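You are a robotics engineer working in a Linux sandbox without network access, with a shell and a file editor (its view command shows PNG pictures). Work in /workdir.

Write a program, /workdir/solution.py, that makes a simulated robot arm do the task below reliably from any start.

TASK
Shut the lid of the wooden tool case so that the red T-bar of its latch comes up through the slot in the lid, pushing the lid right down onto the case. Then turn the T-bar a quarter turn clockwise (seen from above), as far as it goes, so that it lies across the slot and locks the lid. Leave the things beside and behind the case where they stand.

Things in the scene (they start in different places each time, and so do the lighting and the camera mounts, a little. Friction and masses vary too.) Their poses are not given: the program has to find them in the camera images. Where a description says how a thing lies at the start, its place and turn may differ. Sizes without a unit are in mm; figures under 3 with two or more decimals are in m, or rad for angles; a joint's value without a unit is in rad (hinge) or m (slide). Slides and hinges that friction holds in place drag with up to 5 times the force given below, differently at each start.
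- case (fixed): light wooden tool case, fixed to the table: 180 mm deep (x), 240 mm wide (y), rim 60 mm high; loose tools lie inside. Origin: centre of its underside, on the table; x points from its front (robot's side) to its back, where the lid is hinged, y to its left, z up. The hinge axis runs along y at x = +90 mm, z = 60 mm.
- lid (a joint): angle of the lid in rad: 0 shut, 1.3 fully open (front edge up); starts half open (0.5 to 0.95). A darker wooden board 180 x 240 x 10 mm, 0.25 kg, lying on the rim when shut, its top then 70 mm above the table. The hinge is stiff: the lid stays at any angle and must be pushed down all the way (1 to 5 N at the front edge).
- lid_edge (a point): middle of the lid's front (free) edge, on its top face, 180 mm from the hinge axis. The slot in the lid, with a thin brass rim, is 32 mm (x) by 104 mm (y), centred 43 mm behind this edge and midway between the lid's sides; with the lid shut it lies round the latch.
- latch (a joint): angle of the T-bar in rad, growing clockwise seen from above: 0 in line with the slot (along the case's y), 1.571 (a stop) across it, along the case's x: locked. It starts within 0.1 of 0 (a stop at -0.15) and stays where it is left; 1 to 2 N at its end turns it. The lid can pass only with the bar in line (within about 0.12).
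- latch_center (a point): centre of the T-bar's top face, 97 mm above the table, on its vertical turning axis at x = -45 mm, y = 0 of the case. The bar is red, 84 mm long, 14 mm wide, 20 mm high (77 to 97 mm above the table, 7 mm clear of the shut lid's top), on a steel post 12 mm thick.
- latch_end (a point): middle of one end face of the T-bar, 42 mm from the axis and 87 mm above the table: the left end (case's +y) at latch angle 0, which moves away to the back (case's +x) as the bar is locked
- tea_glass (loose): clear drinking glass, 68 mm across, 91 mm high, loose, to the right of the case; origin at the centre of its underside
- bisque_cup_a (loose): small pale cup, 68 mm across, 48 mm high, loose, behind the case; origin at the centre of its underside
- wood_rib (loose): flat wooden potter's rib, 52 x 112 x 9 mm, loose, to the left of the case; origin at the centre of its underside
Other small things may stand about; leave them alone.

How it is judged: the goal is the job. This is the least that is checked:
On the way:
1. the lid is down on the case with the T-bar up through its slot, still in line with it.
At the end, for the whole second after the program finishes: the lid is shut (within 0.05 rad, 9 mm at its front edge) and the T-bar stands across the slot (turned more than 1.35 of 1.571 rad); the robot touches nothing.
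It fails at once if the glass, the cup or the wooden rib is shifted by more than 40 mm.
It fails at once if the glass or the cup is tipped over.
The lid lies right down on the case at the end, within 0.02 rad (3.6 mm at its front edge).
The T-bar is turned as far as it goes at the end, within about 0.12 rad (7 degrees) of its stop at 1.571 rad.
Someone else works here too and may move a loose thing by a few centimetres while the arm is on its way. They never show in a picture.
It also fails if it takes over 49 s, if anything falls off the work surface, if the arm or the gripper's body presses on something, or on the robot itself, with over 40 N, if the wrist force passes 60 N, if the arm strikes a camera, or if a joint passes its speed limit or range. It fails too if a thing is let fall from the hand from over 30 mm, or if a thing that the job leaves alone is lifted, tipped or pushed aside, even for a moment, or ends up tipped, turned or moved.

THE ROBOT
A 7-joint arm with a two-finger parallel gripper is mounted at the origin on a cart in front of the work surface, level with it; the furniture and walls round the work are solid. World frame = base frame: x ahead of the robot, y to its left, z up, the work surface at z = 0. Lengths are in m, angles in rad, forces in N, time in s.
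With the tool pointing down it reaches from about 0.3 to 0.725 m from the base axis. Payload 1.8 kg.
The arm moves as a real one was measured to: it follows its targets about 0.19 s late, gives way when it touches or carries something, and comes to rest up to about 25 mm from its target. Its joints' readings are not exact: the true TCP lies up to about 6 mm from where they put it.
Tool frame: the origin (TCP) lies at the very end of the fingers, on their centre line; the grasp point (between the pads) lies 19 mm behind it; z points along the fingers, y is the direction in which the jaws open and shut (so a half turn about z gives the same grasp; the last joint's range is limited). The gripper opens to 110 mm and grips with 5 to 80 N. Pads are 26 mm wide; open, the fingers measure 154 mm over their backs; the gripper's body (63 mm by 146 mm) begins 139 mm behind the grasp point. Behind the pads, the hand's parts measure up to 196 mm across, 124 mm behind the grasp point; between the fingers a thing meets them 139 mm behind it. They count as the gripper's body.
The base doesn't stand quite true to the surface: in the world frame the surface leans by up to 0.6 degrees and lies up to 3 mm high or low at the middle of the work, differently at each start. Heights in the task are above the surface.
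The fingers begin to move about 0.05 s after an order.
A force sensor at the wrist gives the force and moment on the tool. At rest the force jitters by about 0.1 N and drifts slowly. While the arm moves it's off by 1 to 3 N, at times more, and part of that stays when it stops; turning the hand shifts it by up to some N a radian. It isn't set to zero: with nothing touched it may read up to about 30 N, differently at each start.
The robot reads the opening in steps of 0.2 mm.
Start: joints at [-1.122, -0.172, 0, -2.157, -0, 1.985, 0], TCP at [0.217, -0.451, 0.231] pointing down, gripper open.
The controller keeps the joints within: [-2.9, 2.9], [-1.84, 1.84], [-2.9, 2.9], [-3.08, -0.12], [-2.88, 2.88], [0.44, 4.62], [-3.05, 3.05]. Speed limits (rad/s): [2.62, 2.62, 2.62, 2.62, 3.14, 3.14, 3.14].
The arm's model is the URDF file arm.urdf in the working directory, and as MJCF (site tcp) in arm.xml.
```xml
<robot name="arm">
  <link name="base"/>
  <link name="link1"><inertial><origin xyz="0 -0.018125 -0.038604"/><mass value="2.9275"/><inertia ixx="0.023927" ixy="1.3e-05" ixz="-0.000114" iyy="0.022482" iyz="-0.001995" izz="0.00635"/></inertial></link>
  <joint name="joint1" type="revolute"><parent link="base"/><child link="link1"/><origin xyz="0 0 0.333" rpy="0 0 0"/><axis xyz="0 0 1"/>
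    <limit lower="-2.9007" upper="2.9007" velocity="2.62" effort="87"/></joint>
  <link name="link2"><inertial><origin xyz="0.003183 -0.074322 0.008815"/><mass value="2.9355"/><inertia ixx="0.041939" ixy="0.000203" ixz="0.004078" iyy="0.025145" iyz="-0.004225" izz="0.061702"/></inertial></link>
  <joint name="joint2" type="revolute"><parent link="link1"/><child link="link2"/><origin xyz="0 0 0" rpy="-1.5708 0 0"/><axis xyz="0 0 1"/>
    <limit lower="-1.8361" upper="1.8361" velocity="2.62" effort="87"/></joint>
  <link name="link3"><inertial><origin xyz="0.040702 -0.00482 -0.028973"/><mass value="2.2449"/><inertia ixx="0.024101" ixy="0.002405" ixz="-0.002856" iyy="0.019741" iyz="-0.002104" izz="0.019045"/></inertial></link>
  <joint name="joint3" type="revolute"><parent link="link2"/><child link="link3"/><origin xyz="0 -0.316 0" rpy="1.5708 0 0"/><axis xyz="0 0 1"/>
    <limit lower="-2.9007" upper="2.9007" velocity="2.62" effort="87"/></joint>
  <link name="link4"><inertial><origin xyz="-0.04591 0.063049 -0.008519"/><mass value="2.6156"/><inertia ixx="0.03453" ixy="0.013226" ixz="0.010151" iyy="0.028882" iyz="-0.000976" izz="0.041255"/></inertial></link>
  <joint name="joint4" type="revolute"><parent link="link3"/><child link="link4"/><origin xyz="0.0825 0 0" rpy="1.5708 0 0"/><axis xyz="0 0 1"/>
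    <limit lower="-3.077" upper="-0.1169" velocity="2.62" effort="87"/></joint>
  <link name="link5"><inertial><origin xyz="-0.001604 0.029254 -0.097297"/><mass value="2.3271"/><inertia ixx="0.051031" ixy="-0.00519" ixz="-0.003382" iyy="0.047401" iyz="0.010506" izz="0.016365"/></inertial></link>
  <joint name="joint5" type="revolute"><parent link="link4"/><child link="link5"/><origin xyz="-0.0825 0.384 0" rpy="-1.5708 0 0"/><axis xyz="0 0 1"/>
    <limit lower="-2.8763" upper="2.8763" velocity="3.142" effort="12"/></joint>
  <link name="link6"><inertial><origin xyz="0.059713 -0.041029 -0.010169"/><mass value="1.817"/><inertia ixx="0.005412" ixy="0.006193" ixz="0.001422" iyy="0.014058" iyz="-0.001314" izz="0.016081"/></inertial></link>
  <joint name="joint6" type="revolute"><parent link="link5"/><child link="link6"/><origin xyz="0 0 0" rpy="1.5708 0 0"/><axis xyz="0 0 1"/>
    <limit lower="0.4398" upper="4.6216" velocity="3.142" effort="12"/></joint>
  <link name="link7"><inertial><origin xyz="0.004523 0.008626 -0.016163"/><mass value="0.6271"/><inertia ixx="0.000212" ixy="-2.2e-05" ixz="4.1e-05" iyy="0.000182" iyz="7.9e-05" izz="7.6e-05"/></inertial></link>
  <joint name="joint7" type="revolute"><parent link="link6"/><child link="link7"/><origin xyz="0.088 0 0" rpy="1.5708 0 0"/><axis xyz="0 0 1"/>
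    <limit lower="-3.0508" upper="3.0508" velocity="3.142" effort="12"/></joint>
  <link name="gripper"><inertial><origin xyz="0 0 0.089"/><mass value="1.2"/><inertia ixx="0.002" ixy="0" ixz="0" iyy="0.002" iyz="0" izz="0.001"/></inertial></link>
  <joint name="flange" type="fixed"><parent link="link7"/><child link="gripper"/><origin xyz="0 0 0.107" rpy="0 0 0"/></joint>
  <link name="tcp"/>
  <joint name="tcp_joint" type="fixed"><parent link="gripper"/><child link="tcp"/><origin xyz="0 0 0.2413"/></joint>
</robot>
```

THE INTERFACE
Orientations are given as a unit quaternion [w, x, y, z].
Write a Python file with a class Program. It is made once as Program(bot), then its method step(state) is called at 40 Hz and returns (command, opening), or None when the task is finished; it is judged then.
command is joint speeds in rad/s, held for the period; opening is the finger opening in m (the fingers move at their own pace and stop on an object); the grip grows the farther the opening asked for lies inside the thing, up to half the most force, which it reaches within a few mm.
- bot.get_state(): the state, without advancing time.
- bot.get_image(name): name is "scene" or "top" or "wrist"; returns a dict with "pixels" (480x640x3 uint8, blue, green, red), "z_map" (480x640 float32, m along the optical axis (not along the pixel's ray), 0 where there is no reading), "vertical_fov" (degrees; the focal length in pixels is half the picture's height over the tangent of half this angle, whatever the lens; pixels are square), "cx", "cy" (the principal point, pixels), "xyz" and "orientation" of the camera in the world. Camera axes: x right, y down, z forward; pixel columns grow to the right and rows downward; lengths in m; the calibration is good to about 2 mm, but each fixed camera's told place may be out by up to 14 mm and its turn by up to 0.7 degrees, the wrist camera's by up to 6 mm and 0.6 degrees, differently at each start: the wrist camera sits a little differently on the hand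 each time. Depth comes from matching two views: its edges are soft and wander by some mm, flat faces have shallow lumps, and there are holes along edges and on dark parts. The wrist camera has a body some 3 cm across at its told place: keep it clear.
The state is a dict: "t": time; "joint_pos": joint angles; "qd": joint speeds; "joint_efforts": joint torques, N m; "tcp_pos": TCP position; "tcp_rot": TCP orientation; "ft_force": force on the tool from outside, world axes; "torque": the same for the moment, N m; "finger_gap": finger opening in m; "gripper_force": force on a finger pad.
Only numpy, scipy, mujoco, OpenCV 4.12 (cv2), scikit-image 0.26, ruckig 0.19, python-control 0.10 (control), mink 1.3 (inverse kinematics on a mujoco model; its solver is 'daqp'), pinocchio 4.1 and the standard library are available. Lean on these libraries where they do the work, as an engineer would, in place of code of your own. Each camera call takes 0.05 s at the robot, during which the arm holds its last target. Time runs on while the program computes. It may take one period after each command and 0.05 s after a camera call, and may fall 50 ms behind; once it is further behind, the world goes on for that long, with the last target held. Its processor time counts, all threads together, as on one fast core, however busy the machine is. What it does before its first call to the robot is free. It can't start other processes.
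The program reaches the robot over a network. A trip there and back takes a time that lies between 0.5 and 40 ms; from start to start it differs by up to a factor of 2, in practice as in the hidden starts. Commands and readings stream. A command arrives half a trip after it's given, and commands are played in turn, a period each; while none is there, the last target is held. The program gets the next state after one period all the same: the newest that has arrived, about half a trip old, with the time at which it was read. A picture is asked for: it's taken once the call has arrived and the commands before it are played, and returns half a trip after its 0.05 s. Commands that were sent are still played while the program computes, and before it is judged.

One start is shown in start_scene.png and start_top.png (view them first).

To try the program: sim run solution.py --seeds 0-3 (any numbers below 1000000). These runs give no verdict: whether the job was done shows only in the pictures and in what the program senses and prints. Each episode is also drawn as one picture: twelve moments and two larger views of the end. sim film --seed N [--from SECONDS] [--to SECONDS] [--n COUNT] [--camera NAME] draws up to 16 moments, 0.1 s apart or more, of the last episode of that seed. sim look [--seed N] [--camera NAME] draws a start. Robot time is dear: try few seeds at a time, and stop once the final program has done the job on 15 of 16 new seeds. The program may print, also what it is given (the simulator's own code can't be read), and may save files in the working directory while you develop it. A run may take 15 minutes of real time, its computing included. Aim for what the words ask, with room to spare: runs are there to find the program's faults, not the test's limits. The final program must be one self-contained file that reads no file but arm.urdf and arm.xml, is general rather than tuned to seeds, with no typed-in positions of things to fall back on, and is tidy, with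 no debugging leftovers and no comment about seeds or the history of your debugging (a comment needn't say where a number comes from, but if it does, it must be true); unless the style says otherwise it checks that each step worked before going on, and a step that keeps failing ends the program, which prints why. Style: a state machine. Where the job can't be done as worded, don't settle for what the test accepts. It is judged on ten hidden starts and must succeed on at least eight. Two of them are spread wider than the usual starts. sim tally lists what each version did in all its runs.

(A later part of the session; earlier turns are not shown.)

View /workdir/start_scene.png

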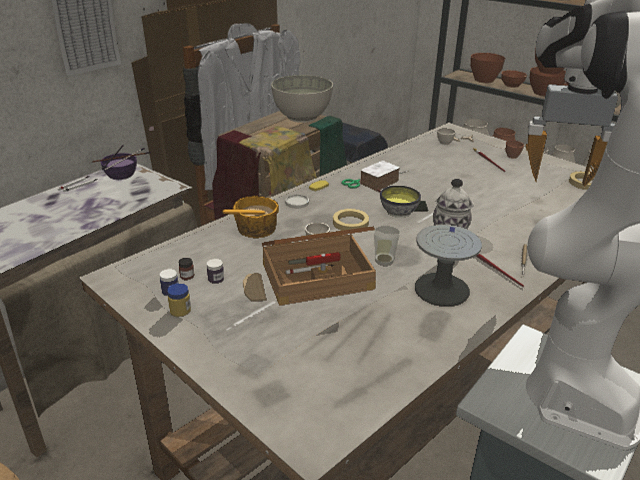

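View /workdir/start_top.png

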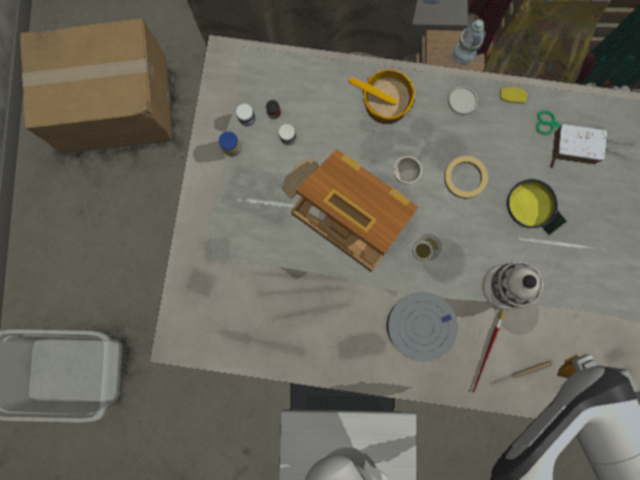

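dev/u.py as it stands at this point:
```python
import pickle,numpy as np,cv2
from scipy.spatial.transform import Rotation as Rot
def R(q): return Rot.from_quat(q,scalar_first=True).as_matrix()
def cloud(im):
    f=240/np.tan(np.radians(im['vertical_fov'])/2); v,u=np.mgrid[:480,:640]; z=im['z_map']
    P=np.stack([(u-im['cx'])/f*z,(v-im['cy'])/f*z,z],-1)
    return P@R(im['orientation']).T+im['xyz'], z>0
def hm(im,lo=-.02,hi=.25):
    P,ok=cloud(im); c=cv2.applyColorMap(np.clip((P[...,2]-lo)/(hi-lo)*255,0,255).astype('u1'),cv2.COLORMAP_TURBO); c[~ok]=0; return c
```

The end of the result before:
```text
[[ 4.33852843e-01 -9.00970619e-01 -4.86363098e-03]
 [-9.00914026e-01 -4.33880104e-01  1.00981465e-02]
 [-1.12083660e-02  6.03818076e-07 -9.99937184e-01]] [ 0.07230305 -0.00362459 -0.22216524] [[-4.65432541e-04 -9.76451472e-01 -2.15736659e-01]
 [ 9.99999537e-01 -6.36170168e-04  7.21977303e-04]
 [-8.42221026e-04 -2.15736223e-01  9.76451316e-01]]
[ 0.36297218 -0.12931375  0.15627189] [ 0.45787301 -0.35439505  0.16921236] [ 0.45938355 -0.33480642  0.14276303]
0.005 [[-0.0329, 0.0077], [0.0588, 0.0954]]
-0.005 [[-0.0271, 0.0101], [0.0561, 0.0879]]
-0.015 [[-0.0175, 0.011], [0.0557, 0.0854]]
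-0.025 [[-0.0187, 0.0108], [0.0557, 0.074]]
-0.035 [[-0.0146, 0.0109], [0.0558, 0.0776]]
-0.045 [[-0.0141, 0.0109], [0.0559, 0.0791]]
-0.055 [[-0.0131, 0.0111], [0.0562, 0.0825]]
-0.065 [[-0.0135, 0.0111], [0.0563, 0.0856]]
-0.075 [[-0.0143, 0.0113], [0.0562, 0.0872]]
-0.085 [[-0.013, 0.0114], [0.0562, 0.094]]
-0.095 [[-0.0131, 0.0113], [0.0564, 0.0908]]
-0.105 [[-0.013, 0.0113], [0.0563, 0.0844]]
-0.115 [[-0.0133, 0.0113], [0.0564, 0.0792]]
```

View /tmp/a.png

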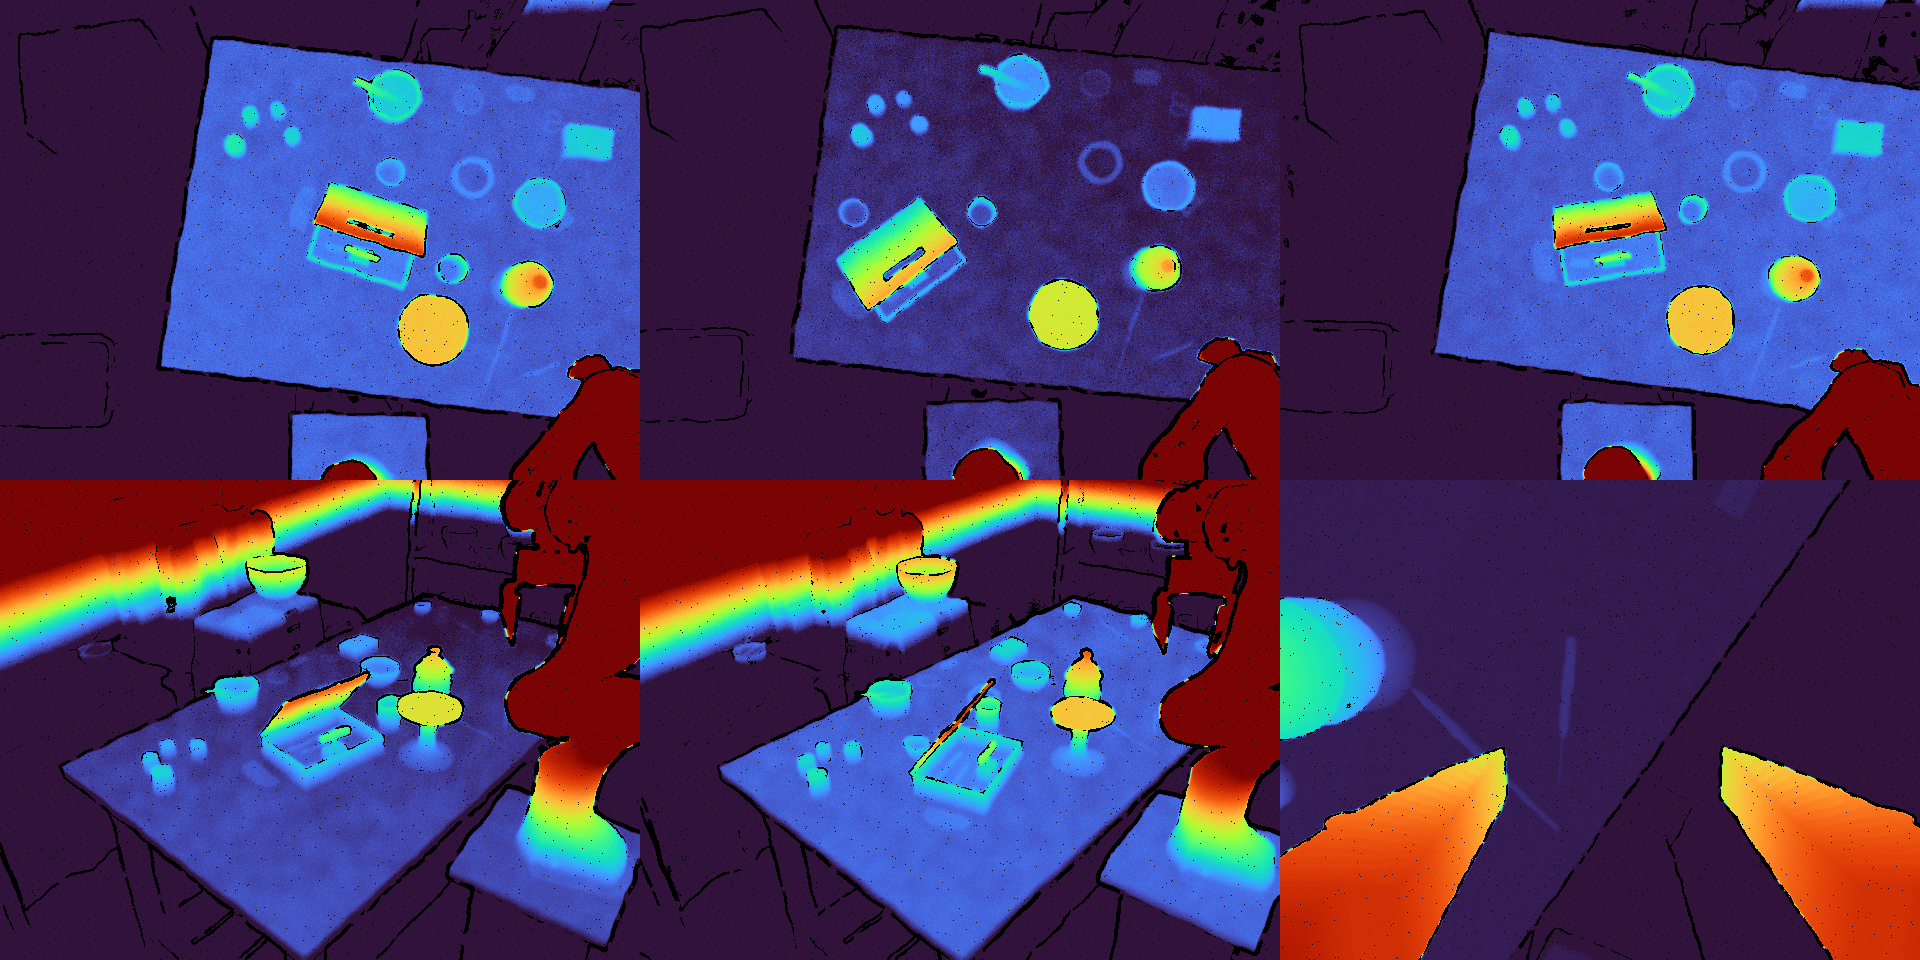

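```bash
cd /workdir; cat > solution.py <<'E'
"""Shut the lid of the tool case and lock it with the T-bar.

A state machine (see State and Program.states). The top camera finds the case,
the wrist camera measures it closely, the shut fingers push the lid down along
its arc, and the hand then grips the T-bar and turns it against its stop. Each
step is checked by touch or sight; a step that keeps failing ends the program.
"""
from collections import Counter, deque
from dataclasses import dataclass
from enum import Enum, auto

import cv2
import mink
import mujoco
import numpy as np
import ruckig
from scipy import ndimage
from scipy.spatial.transform import Rotation

DT = 0.025
UP = np.array([0.0, 0.0, 1.0])

# The case, in its own frame (m, rad).
HINGE_X, HINGE_Z = 0.090, 0.060
LID_LENGTH, LID_WIDTH, LID_THICKNESS = 0.180, 0.240, 0.010
LID_TOP = HINGE_Z + LID_THICKNESS
BAR_X, BAR_TOP, BAR_LENGTH, BAR_WIDTH = -0.045, 0.097, 0.084, 0.014
BAR_STOP = np.pi / 2

# How the job is done (m, rad, N, N m, s).
WIDE_OPEN, AROUND_BAR = 0.110, 0.060
TRAVEL_HEIGHT = 0.33
PUSH_RADIUS, PUSH_SIDE = 0.158, 0.082   # push point: from the hinge, beside the slot
PUSH_FORCE_MAX, SEAT_FORCE = 45.0, 10.0
INSPECT_HEIGHT = 0.075                  # fingertips above the bar's top
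GRIP_DEPTH = 0.019                      # fingertips below the bar's top
STOP_TORQUE, OVERTURN = 0.35, 0.20
LID_TOLERANCE, BAR_TOLERANCE = 0.014, 0.06
MAX_TRIES, DEADLINE = 3, 44.0


class StepFailed(Exception):
    """A step did not work; the message says why."""


def wrap(angle, period=2 * np.pi):
    return (angle + period / 2) % period - period / 2


def rotation(quat):
    return Rotation.from_quat(quat, scalar_first=True)


def pointing_down(yaw):
    """Tool orientation with z down and x at the given heading."""
    return Rotation.from_euler("xz", [np.pi, yaw])


def heading(vector):
    return np.arctan2(vector[1], vector[0])


# ---------------------------------------------------------------- perception

@dataclass
class Plane:
    point: np.ndarray
    normal: np.ndarray

    def height(self, points):
        return (points - self.point) @ self.normal


@dataclass
class Case:
    origin: np.ndarray
    axes: np.ndarray
    lid_angle: float

    @property
    def yaw(self):
        return heading(self.axes[:, 0])

    def to_world(self, x, y, z):
        return self.origin + self.axes @ [x, y, z]

    def to_local(self, points):
        return (points - self.origin) @ self.axes

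    def lid_point(self, angle, y):
        """The push point on the lid's top face with the lid at this angle."""
        c, s = np.cos(angle), np.sin(angle)
        return self.to_world(HINGE_X - PUSH_RADIUS * c + LID_THICKNESS * s, y,
                             HINGE_Z + PUSH_RADIUS * s + LID_THICKNESS * c)

    def lid_normal(self, angle):
        return self.axes @ [np.sin(angle), 0.0, np.cos(angle)]

    def lid_angle_at(self, point):
        """The lid angle at which its top face passes through this point."""
        x, _, z = self.to_local(point) - [HINGE_X, 0.0, HINGE_Z]
        return np.arctan2(z, -x) - np.arcsin(LID_THICKNESS / np.hypot(x, z))


@dataclass
class Bar:
    centre: np.ndarray   # of the top face
    angle: float         # clockwise from the slot


class View:
    """A camera picture with a world point for each pixel."""

    def __init__(self, image):
        depth = image["z_map"]
        rows, cols = np.indices(depth.shape)
        focal = depth.shape[0] / 2 / np.tan(np.radians(image["vertical_fov"]) / 2)
        rays = np.dstack([(cols - image["cx"]) / focal, (rows - image["cy"]) / focal,
                          np.ones(depth.shape)])
        self.eye = np.asarray(image["xyz"])
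        self.rays = rays @ rotation(image["orientation"]).as_matrix().T
        self.points = self.eye + self.rays * depth[..., None]
        self.valid = depth > 0
        self.pixels = image["pixels"]


def fit_plane(points, tolerance):
    """The plane that holds most of the points (RANSAC, then least squares)."""
    if len(points) < 100:
        raise StepFailed("too few depth points to fit a plane")
    rng = np.random.default_rng(0)
    points = points[::1 + len(points) // 4000]
    a, b, c = points[rng.integers(len(points), size=(3, 100))]
    normals = np.cross(b - a, c - a)
    sizes = np.linalg.norm(normals, axis=1)
    near = np.abs(points @ normals.T - np.sum(a * normals, axis=1)) < tolerance * sizes
    inliers = near[:, near.sum(axis=0).argmax()]
    for _ in range(3):
        normal = np.linalg.eigh(np.cov(points[inliers].T))[1][:, 0]
        plane = Plane(points[inliers].mean(axis=0), np.copysign(1.0, normal[2]) * normal)
        inliers = np.abs(plane.height(points)) < tolerance
    return plane


def blobs(mask, min_pixels):
    """The connected parts of a mask, largest first."""
    _, labels, stats, _ = cv2.connectedComponentsWithStats(mask.astype(np.uint8))
    areas = stats[1:, cv2.CC_STAT_AREA]
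    return [labels == i + 1 for i in np.argsort(-areas) if areas[i] >= min_pixels]


def clean(mask, size):
    """Fill pinholes, then drop whatever is thinner than size pixels."""
    mask = cv2.morphologyEx(mask.astype(np.uint8), cv2.MORPH_CLOSE, np.ones((3, 3)))
    return cv2.morphologyEx(mask, cv2.MORPH_OPEN, np.ones((size, size))) > 0


def find_table(view, tolerance):
    return fit_plane(view.points[view.valid & (np.abs(view.points[..., 2]) < 0.04)], tolerance)


def slopes(view):
    """The surface's angle from level at each pixel."""
    weight = view.valid.astype(float)
    smooth = cv2.GaussianBlur(view.points * weight[..., None], (0, 0), 2.5)
    smooth /= cv2.GaussianBlur(weight, (0, 0), 2.5)[..., None] + 1e-9
    normals = np.cross(*np.gradient(smooth, axis=(0, 1)))
    return np.arctan2(np.hypot(normals[..., 0], normals[..., 1]), np.abs(normals[..., 2]))


def case_from_lid(points, lid, table):
    """The case that has these points as its lid, and their misfit in size."""
    across = np.cross(table.normal, lid.normal)
    across /= np.linalg.norm(across)
    axes = np.column_stack([np.cross(across, table.normal), across, table.normal])
    angle = np.arccos(lid.normal @ table.normal)
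    uphill = np.cross(lid.normal, across)
    right, left = np.percentile((points - lid.point) @ across, [0.5, 99.5])
    low, high = np.percentile((points - lid.point) @ uphill, [0.5, 99.5])
    edge = lid.point + across * (left + right) / 2 + uphill * high
    edge_x = HINGE_X - LID_LENGTH * np.cos(angle) + LID_THICKNESS * np.sin(angle)
    origin = edge - axes @ [edge_x, 0.0, table.height(edge)]
    edge_z = HINGE_Z + LID_LENGTH * np.sin(angle) + LID_THICKNESS * np.cos(angle)
    misfit = np.linalg.norm([left - right - LID_WIDTH, high - low - LID_LENGTH,
                             table.height(edge) - edge_z])
    return Case(origin, axes, angle), misfit


def find_case(view, tolerance):
    """Find the case by its open lid: a sloping board of the lid's size."""
    table = find_table(view, tolerance)
    height = table.height(view.points)
    raised = view.valid & (height > HINGE_Z) & (height < LID_TOP + LID_LENGTH)
    slope = slopes(view)
    found = []
    for patch in blobs(clean(raised & (slope > 0.2) & (slope < 1.4), 7), 300)[:6]:
        lid = fit_plane(view.points[patch & raised], tolerance)
        on_plane = raised & (np.abs(lid.height(view.points)) < 1.5 * tolerance)
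        boards = blobs(clean(on_plane, 5), 300)
        if boards:
            board = max(boards, key=lambda blob: np.sum(blob & patch))
            found.append(case_from_lid(view.points[board & on_plane], lid, table))
    case, misfit = min(found, key=lambda pair: pair[1], default=(None, np.inf))
    if misfit > 0.05:
        raise StepFailed("no open lid in the picture")
    return case


def find_bar(view, case):
    """Find the red T-bar standing above the lid."""
    hue, saturation, value = cv2.split(cv2.cvtColor(view.pixels, cv2.COLOR_BGR2HSV))
    red = ((hue < 6) | (hue > 170)) & (saturation > 120) & (value > 25)
    local = case.to_local(view.points) - [BAR_X, 0.0, BAR_TOP]
    near = (view.valid & (np.hypot(local[..., 0], local[..., 1]) < 0.065)
            & (np.abs(local[..., 2]) < 0.015))
    parts = blobs(clean(red, 3), 200)
    parts = [part for part in parts if np.sum(part & near) > 0.4 * np.sum(part & view.valid)]
    if not parts:
        raise StepFailed("no red bar above the lid")
    mask = np.any(parts, axis=0)
    # Colour edges are sharper than depth edges: cast them onto the top face.
    top = Plane(case.to_world(BAR_X, 0.0, BAR_TOP + np.median(local[mask & near, 2])),
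                case.axes[:, 2])
    rays = view.rays[mask]
    outline = case.to_local(view.eye - rays * (top.height(view.eye) / (rays @ top.normal))[:, None])
    directions = np.linalg.eigh(np.cov(outline[:, :2].T))[1]
    low, high = np.percentile(outline[:, :2] @ directions, [0.5, 99.5], axis=0)
    width, length = high - low
    if abs(length - BAR_LENGTH) > 0.015 or abs(width - BAR_WIDTH) > 0.008:
        raise StepFailed(f"the red thing measures {1e3 * length:.0f} x {1e3 * width:.0f} mm")
    centre = case.to_world(*directions @ (low + high) / 2, outline[0, 2])
    angle = wrap(np.pi / 4 - heading(directions[:, 1]), np.pi) + np.pi / 4
    return Bar(centre, angle)


def measure_lid_angle(view, case):
    """The angle between the lid's top face and the table."""
    x, y, z = np.moveaxis(case.to_local(view.points), -1, 0)
    over_case = (view.valid & (np.abs(x) < LID_LENGTH / 2 - 0.01)
                 & (np.abs(y) < LID_WIDTH / 2 - 0.01) & (z > HINGE_Z)
                 & (z < BAR_TOP + INSPECT_HEIGHT - 0.02))
    lid, table = fit_plane(view.points[over_case], 0.002), find_table(view, 0.002)
    return np.arcsin(np.cross(table.normal, lid.normal) @ case.axes[:, 1])


# -------------------------------------------------------------------- motion

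class Arm:
    """Moves the tool, pointing down, through poses [x, y, z, yaw].

    Motions are generators that yield one joint speed command per period. An
    integral trim on the pose takes out the arm's sag and friction.
    """

    LAG_STEPS = 8
    TRIM_GAIN = 2.0
    TRIM_LIMIT = np.array([0.05, 0.05, 0.05, 0.15, 0.15, 0.15])

    def __init__(self):
        model = mujoco.MjModel.from_xml_path("arm.xml")
        self.config = mink.Configuration(model)
        self.tool_task = mink.FrameTask("tcp", "site", position_cost=1.0, orientation_cost=0.3)
        self.posture_task = mink.PostureTask(model, cost=[0, 0, 0.02, 0, 0, 0, 0], gain=0.1)
        self.limits = [
            mink.ConfigurationLimit(model, min_distance_from_limits=0.12),
            mink.VelocityLimit(model, {f"joint{i + 1}": 1.9 for i in range(7)})]
        self.state = None
        self.opening = WIDE_OPEN
        self.trim = np.zeros(6)
        self.poses = deque(maxlen=self.LAG_STEPS)
        self.wrenches = deque(maxlen=3)

    def update(self, state):
        first = self.state is None
        self.state = state
        self.wrenches.append(np.r_[state["ft_force"], state["torque"]])
        if first:
            self.config.update(np.array(state["joint_pos"]))
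            self.posture_task.set_target_from_configuration(self.config)
            self.poses.append(np.r_[self.position, self.yaw])

    @property
    def pose(self):
        """The pose last asked for."""
        return self.poses[-1]

    @property
    def position(self):
        return np.array(self.state["tcp_pos"])

    @property
    def yaw(self):
        return heading(rotation(self.state["tcp_rot"]).as_matrix()[:, 0])

    @property
    def wrench(self):
        return np.mean(self.wrenches, axis=0)

    def error(self, pose):
        turn = pointing_down(pose[3]) * rotation(self.state["tcp_rot"]).inv()
        return np.r_[pose[:3] - self.position, turn.as_rotvec()]

    def track(self, pose, trimmed=np.eye(6)):
        """Joint speeds towards a pose; trimmed picks the directions the trim works in."""
        self.trim += self.TRIM_GAIN * DT * trimmed @ self.error(self.poses[0])
        self.trim = np.clip(self.trim, -self.TRIM_LIMIT, self.TRIM_LIMIT)
        self.poses.append(np.array(pose))
        turn = Rotation.from_rotvec(self.trim[3:]) * pointing_down(pose[3])
        self.tool_task.set_target(mink.SE3.from_rotation_and_translation(
            mink.SO3(turn.as_quat(scalar_first=True)), pose[:3] + self.trim[:3]))
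        speeds = mink.solve_ik(self.config, [self.tool_task, self.posture_task], DT, "daqp",
                               damping=1e-4, limits=self.limits)
        self.config.integrate_inplace(speeds, DT)
        return speeds

    def move(self, position, yaw, speed=0.35, turn_speed=1.4, trimmed=np.eye(6)):
        """A smooth straight move."""
        request, path = ruckig.InputParameter(4), ruckig.Trajectory(4)
        request.current_position = self.pose.tolist()
        request.target_position = [*position, yaw]
        request.max_velocity = [speed] * 3 + [turn_speed]
        request.max_acceleration = [0.8] * 3 + [3.0]
        request.max_jerk = [5.0] * 3 + [20.0]
        request.synchronization = ruckig.Synchronization.Phase
        ruckig.Ruckig(4).calculate(request, path)
        for time in np.arange(DT, path.duration + DT, DT):
            yield self.track(np.array(path.at_time(min(time, path.duration))[0]), trimmed)

    def hold(self, seconds, trimmed=np.zeros((6, 6))):
        for _ in range(round(seconds / DT)):
            yield self.track(self.pose, trimmed)

    def reach(self, position, yaw, speed=0.35, tolerance=0.003):
        """Move, and wait until the tool is really there."""
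        yield from self.move(position, yaw, speed)
        steady = 0
        for _ in range(round(1.5 / DT)):
            error = self.error(self.pose)
            there = np.linalg.norm(error[:3]) < tolerance and np.linalg.norm(error[3:]) < 0.02
            steady = steady + 1 if there else 0
            if steady > 4:
                return
            yield self.track(self.pose)
        if np.linalg.norm(error[:3]) > 3 * tolerance:
            raise StepFailed(f"the hand stopped {1e3 * np.linalg.norm(error[:3]):.0f} mm short")


# ------------------------------------------------------------- state machine

class State(Enum):
    FIND_CASE = auto()
    MEASURE_CASE = auto()
    SHUT_LID = auto()
    CHECK_LID = auto()
    FIND_BAR = auto()
    GRIP_BAR = auto()
    TURN_BAR = auto()
    CHECK_LOCK = auto()
    DONE = auto()
    FAILED = auto()


class Program:
    def __init__(self, bot):
        self.bot = bot
        self.arm = Arm()
        self.case = None
        self.bar = None
        self.free_wrench = None
        # state: (action, next state if it worked, next state if it failed)
        self.states = {
            State.FIND_CASE: (self.find_case, State.MEASURE_CASE, State.FIND_CASE),
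            State.MEASURE_CASE: (self.measure_case, State.SHUT_LID, State.MEASURE_CASE),
            State.SHUT_LID: (self.shut_lid, State.CHECK_LID, State.SHUT_LID),
            State.CHECK_LID: (self.check_lid, State.FIND_BAR, State.SHUT_LID),
            State.FIND_BAR: (self.find_bar, State.GRIP_BAR, State.FIND_BAR),
            State.GRIP_BAR: (self.grip_bar, State.TURN_BAR, State.FIND_BAR),
            State.TURN_BAR: (self.turn_bar, State.CHECK_LOCK, State.FIND_BAR),
            State.CHECK_LOCK: (self.check_lock, State.DONE, State.FIND_BAR),
        }
        self.state = State.FIND_CASE
        self.commands = self.run()

    def step(self, state):
        self.arm.update(state)
        speeds = next(self.commands, None)
        return None if speeds is None else (speeds, self.arm.opening)

    def run(self):
        failures = Counter()
        while self.state in self.states:
            action, on_success, on_failure = self.states[self.state]
            try:
                yield from action()
                self.state = on_success
            except StepFailed as failure:
                self.report(f"failed: {failure}")
                failures[self.state] += 1
                yield from self.back_off()
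                if failures[self.state] >= MAX_TRIES or self.arm.state["t"] > DEADLINE:
                    self.report(f"giving up: {failure}")
                    on_failure = State.FAILED
                self.state = on_failure

    def report(self, text):
        print(f"{self.arm.state['t']:5.1f} s {self.state.name}: {text}")

    # Parts shared by the states.

    def look(self, camera):
        yield from self.arm.hold(0.25)
        return View(self.bot.get_image(camera))

    def grip_yaw(self, bar_angle):
        """The tool's yaw with the jaws across a bar at this angle."""
        return self.case.yaw + np.pi / 2 - bar_angle

    def load(self):
        """Force and moment on the tool since it was last free."""
        return self.arm.wrench - self.free_wrench

    def rise_to(self, height):
        x, y, z, yaw = self.arm.pose
        if z < height - 0.01:
            yield from self.arm.move([x, y, height], yaw)

    def look_at_latch(self):
        above = self.case.to_world(BAR_X, 0.0, BAR_TOP + INSPECT_HEIGHT)
        yield from self.rise_to(above[2] - 0.03)
        self.arm.opening = WIDE_OPEN
        yield from self.arm.reach(above, self.arm.pose[3], tolerance=0.005)
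        return (yield from self.look("wrist"))

    def let_go(self):
        self.arm.opening = AROUND_BAR
        yield from self.arm.hold(0.6)

    def back_off(self):
        if self.state in (State.GRIP_BAR, State.TURN_BAR):
            yield from self.let_go()
        yield from self.rise_to(BAR_TOP + INSPECT_HEIGHT)

    # The states.

    def find_case(self):
        self.case = find_case((yield from self.look("top")), tolerance=0.005)
        self.report(f"case at {self.case.origin.round(3)}, yaw {self.case.yaw:.3f}, lid at {self.case.lid_angle:.2f}")

    def measure_case(self):
        yield from self.rise_to(TRAVEL_HEIGHT)
        x, y, _ = self.case.to_world(0.02, -0.02, 0.0)
        yield from self.arm.reach([x, y, TRAVEL_HEIGHT], self.grip_yaw(0.0), tolerance=0.01)
        self.case = find_case((yield from self.look("wrist")), tolerance=0.002)
        self.report(f"case at {self.case.origin.round(3)}, yaw {self.case.yaw:.3f}, "
                    f"lid at {self.case.lid_angle:.2f} rad")

    def shut_lid(self):
        arm, case = self.arm, self.case
        side = min(PUSH_SIDE, -PUSH_SIDE, key=lambda y: abs(np.hypot(*case.lid_point(0.5, y)[:2]) - 0.52))
        yaw = self.grip_yaw(0.0)
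        angle = case.lid_angle + 0.15
        start = case.lid_point(angle, side)
        arm.opening = 0.0
        yield from arm.move([*start[:2], max(start[2], arm.pose[2] - 0.04)], yaw)
        yield from arm.reach(start, yaw)
        self.free_wrench = arm.wrench

        drags, rate = [0.0], 0.0
        while True:
            reached = case.lid_angle_at(arm.position)
            case.lid_angle = min(case.lid_angle, reached)
            normal = case.lid_normal(max(reached, 0.0))
            force = self.load()[:3] @ normal
            if reached > 0.06:
                drags.append(force)
            drag = np.median(drags[-15:])
            seated = reached < 0.06 and force > drag + SEAT_FORCE
            if seated or np.linalg.norm(self.load()[:3]) > PUSH_FORCE_MAX or angle < -0.45:
                break
            rate = min(rate + 1.5 * DT, np.interp(reached, [0.08, 0.3], [0.12, 0.4]))
            angle -= rate * DT
            point = case.lid_point(max(angle, 0.0), side) + min(angle, 0.0) * PUSH_RADIUS * normal
            along = np.r_[normal, 0, 0, 0]
            yield arm.track(np.r_[point, yaw], np.eye(6) - np.outer(along, along))
        yield from arm.hold(0.3)
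        self.report(f"fingers at {reached:.3f} rad, pressing {force:.0f} N (hinge drag {drag:.0f} N)")
        yield from arm.move(case.lid_point(max(reached, 0.0) + 0.1, side), yaw, trimmed=np.zeros((6, 6)))
        if reached > 0.06:
            raise StepFailed(f"the lid sticks at {reached:.2f} rad")

    def check_lid(self):
        view = yield from self.look_at_latch()
        self.case.lid_angle = measure_lid_angle(view, self.case)
        self.report(f"lid at {self.case.lid_angle:.3f} rad")
        if self.case.lid_angle > LID_TOLERANCE:
            raise StepFailed("the lid is not right down")

    def find_bar(self):
        self.bar = find_bar((yield from self.look_at_latch()), self.case)
        self.report(f"bar at {self.case.to_local(self.bar.centre).round(4)}, turned {self.bar.angle:.3f} rad")

    def grip_bar(self):
        arm, yaw = self.arm, self.grip_yaw(self.bar.angle)
        arm.opening = AROUND_BAR
        yield from arm.reach(self.bar.centre + 0.015 * UP, yaw)
        yield from arm.reach(self.bar.centre - GRIP_DEPTH * UP, yaw, speed=0.06, tolerance=0.0015)
        self.free_wrench = arm.wrench
        arm.opening = 0.0
        yield from arm.hold(0.9)
        gap = arm.state["finger_gap"]
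        self.report(f"jaws {1e3 * gap:.1f} mm apart")
        if abs(gap - BAR_WIDTH) > 0.005:
            raise StepFailed("the jaws are not on the bar's sides")

    def turn_bar(self):
        arm = self.arm
        pose = arm.pose.copy()
        drags, rate = [0.0], 0.0
        while pose[3] > self.grip_yaw(BAR_STOP + OVERTURN):
            to_go = wrap(arm.yaw - self.grip_yaw(BAR_STOP))
            torque = self.load()[5]
            if to_go > 0.15:
                drags.append(torque)
            elif torque > np.median(drags[-20:]) + STOP_TORQUE:
                break
            rate = min(rate + 3.0 * DT, np.interp(to_go, [0.15, 0.5], [0.25, 0.9]))
            pose[3] -= rate * DT
            yield arm.track(pose, np.diag([0, 0, 0, 1, 1, 0]))
        yield from arm.hold(0.3)
        self.report(f"hand {to_go:.3f} rad from the stop, {torque:.2f} N m, drag {np.median(drags[-20:]):.2f}")
        yield from self.let_go()

    def check_lock(self):
        view = yield from self.look_at_latch()
        self.bar = find_bar(view, self.case)
        self.report(f"bar at {self.case.to_local(self.bar.centre).round(4)} turned {self.bar.angle:.3f} rad, lid at {measure_lid_angle(view, self.case):.3f} rad")
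        if self.bar.angle < BAR_STOP - BAR_TOLERANCE:
            raise StepFailed("the bar is short of its stop")
E
cat > dev/wrap.py <<'E'

import pickle
_P=Program
class _Bot:
    def __init__(s,b): s.b=b; s.ims=[]; s.st=None
    def get_image(s,n):
        im=s.b.get_image(n); s.ims.append((n,im,s.st)); return im
    def get_state(s): return s.b.get_state()
class Program(_P):
    def __init__(s,bot): super().__init__(_Bot(bot)); s.log=[]
    def step(s,st):
        s.bot.st=st
        r=super().step(st)
        s.log.append(dict(st,name=s.state.name,pose=s.arm.pose.copy(),trim=s.arm.trim.copy()))
        if r is None:
            k=int(abs(s.bot.ims[0][1]['xyz'][0]*1e8))%1000000
            pickle.dump((s.log,s.bot.ims),open(f'data/k{k}.pkl','wb')); print('KEY',k)
        return r
E
cat > dev/go.sh <<'E'
cd /workdir; cat solution.py $2 dev/wrap.py > dev/logged.py
sim run dev/logged.py --seeds $1 | tee /tmp/out.txt
awk '/^seed/{s=$2;sub(":","",s)} /KEY/{system("mv data/k"$2".pkl data/r"s".pkl")}' /tmp/out.txt
E
python3 -c "
import solution as S,pickle,time,numpy as np
o=S.case_from_lid
def c(*a):
    r=o(*a);print('   misfit',round(r[1],3),end='');return r
S.case_from_lid=c
for i in range(8):
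    d=pickle.load(open(f'data/s{i}.pkl','rb'));t=time.process_time()
    c_=S.find_case(S.View(d['top']),.005);print('\n',i,c_.origin.round(3),round(c_.yaw,3),round(c_.lid_angle,3),time.process_time()-t)
a=S.Arm();a.update(d['st']);t=time.process_time()
n=len(list(a.move([.5,0,.33],1.5,trimmed=np.zeros((6,6)))));print(n,(time.process_time()-t)/n,a.config.q)
"
```

```text
   misfit 0.008   misfit 0.203
 0 [ 0.57  -0.016  0.011] -0.317 0.863 0.309210408
   misfit 0.007   misfit 0.203
 1 [ 0.475  0.221 -0.008] 0.628 0.65 0.29640440700000004
   misfit 0.009   misfit 0.198
 2 [0.609 0.062 0.006] -0.322 0.765 0.313442899
   misfit 0.007   misfit 0.2
 3 [0.48  0.091 0.002] -0.046 0.54 0.4431371409999998
   misfit 0.007   misfit 0.204
 4 [ 0.55   0.214 -0.01 ] -0.123 0.779 0.327283923
   misfit 0.008   misfit 0.197
 5 [ 0.486  0.16  -0.007] -0.161 0.526 0.2864084980000001
   misfit 0.01   misfit 0.202
 6 [0.535 0.046 0.009] 0.191 0.946 0.2714985969999999
   misfit 0.009   misfit 0.217
 7 [0.496 0.182 0.002] -0.124 0.631 0.30303299200000033
100 0.0009304376300000028 [-0.01389993 -0.194998    0.01252624 -1.92823579  0.00245318  1.7332522
 -1.50200657]
```

```bash
cd /workdir; time bash dev/go.sh 0-1
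```

```text
seed 0: ran (28.56 s, 0.11 s of it while the program computed)
  peaks (forces smoothed over 0.04 s; joint_speed as a share of its limit): {'wrist_N': 17.5, 'joint_speed': 0.29}
  printed:
      0.2 s FIND_CASE: case at [ 0.57  -0.015  0.011], yaw -0.327, lid at 0.86
      5.0 s MEASURE_CASE: case at [ 0.566 -0.026  0.008], yaw -0.312, lid at 0.87 rad
     13.1 s SHUT_LID: fingers at -0.039 rad, pressing 15 N (hinge drag 5 N)
     16.4 s CHECK_LID: lid at 0.000 rad
     16.8 s FIND_BAR: bar at [-0.0442  0.0031  0.0957], turned 0.064 rad
     22.0 s GRIP_BAR: jaws 11.8 mm apart
     24.8 s TURN_BAR: hand -0.033 rad from the stop, 0.69 N m, drag 0.32
     27.2 s CHECK_LOCK: bar at [-0.0459  0.0037  0.0958] turned 1.568 rad, lid at -0.000 rad
    KEY 918842
seed 1: ran (30.27 s, 0.07 s of it while the program computed)
  peaks (forces smoothed over 0.04 s; joint_speed as a share of its limit): {'wrist_N': 16.98, 'joint_speed': 0.3}
  printed:
      0.2 s FIND_CASE: case at [ 0.475  0.22  -0.008], yaw 0.624, lid at 0.65
      5.7 s MEASURE_CASE: case at [0.488 0.192 0.004], yaw 0.619, lid at 0.64 rad
     13.1 s SHUT_LID: fingers at -0.027 rad, pressing 14 N (hinge drag 4 N)
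     16.3 s CHECK_LID: lid at 0.001 rad
     16.8 s FIND_BAR: bar at [-0.0447 -0.0028  0.0965], turned -0.018 rad
     22.3 s GRIP_BAR: jaws 11.8 mm apart
     25.2 s TURN_BAR: hand -0.035 rad from the stop, 0.30 N m, drag -0.09
     27.6 s CHECK_LOCK: failed: the red thing measures 64 x 13 mm
     28.0 s FIND_BAR: failed: the red thing measures 35 x 13 mm
     28.5 s FIND_BAR: failed: the red thing measures 64 x 13 mm
     28.9 s FIND_BAR: failed: the red thing measures 60 x 13 mm
     28.9 s FIND_BAR: giving up: the red thing measures 60 x 13 mm
    KEY 72288
seed 0 drawn, picture: /workdir/pics/film_10_0.png
seed 1 drawn, picture: /workdir/pics/film_10_1.png
2 run

real	0m36.703s
user	0m0.044s
sys	0m0.018s
```

```bash
cd /workdir; cat > dev/pl.py <<'E'
import sys;sys.path.insert(0,'/workdir')
from u import *
import solution as S
seeds=sys.argv[1:]
rows=[]
for s in seeds:
    L,I=pickle.load(open(f'/workdir/data/r{s}.pkl','rb'))
    rows.append(np.hstack([I[i][1]['pixels'] for i in (1,min(3,len(I)-1),-1)]))
cv2.imwrite('/tmp/a.png',np.vstack(rows))
def plot(t,Y,name,marks):
    W,H=950,220;im=np.full((H,W,3),255,'u1');lo,hi=Y.min(),Y.max()
    X=lambda x:40+x/t[-1]*(W-45);F=lambda y:H-10-(y-lo)/(hi-lo)*(H-25)
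    for y in list(np.linspace(lo,hi,5))+[0]:
        cv2.line(im,(40,int(F(y))),(W,int(F(y))),(220,)*3);cv2.putText(im,f'{y:.3g}',(0,int(F(y))),0,.35,0)
    for x in range(0,int(t[-1]),2):cv2.putText(im,str(x),(int(X(x)),H-1),0,.35,0)
    for m in marks:cv2.line(im,(int(X(m)),0),(int(X(m)),H),(180,)*3)
    for y,c in zip(Y.T,[(0,0,255),(0,160,0),(255,0,0)]):cv2.polylines(im,[np.c_[X(t),F(y)].astype('i4')],0,c)
    cv2.putText(im,name,(50,12),0,.5,0);return im
cols=[]
for s in seeds[:2]:
    L,I=pickle.load(open(f'/workdir/data/r{s}.pkl','rb'))
    g=lambda k:np.array([l[k] for l in L]);t=g('t');n=g('name');m=t[1:][n[1:]!=n[:-1]]
    P=g('pose');Pd=np.r_[[P[0]]*8,P[:-8]]
    re=np.array([(S.pointing_down(p[3])*S.rotation(q).inv()).as_rotvec() for p,q in zip(Pd,g('tcp_rot'))])
    cols.append(np.vstack([plot(t,Y,nm,m) for Y,nm in[(np.c_[P[:,2],g('tcp_pos')[:,2]],'z'),(1e3*(Pd[:,:3]-g('tcp_pos')),'err'),(re,'roterr'),(1e3*g('trim')[:,:3],'trim'),(g('ft_force')-g('ft_force')[0],'F'),(g('torque')-g('torque')[0],'T')]]))
cv2.imwrite('/tmp/b.png',np.hstack(cols))
E
python3 dev/pl.py 0 1
```

View /tmp/a.png

View /tmp/b.png

View /workdir/pics/film_10_0.png

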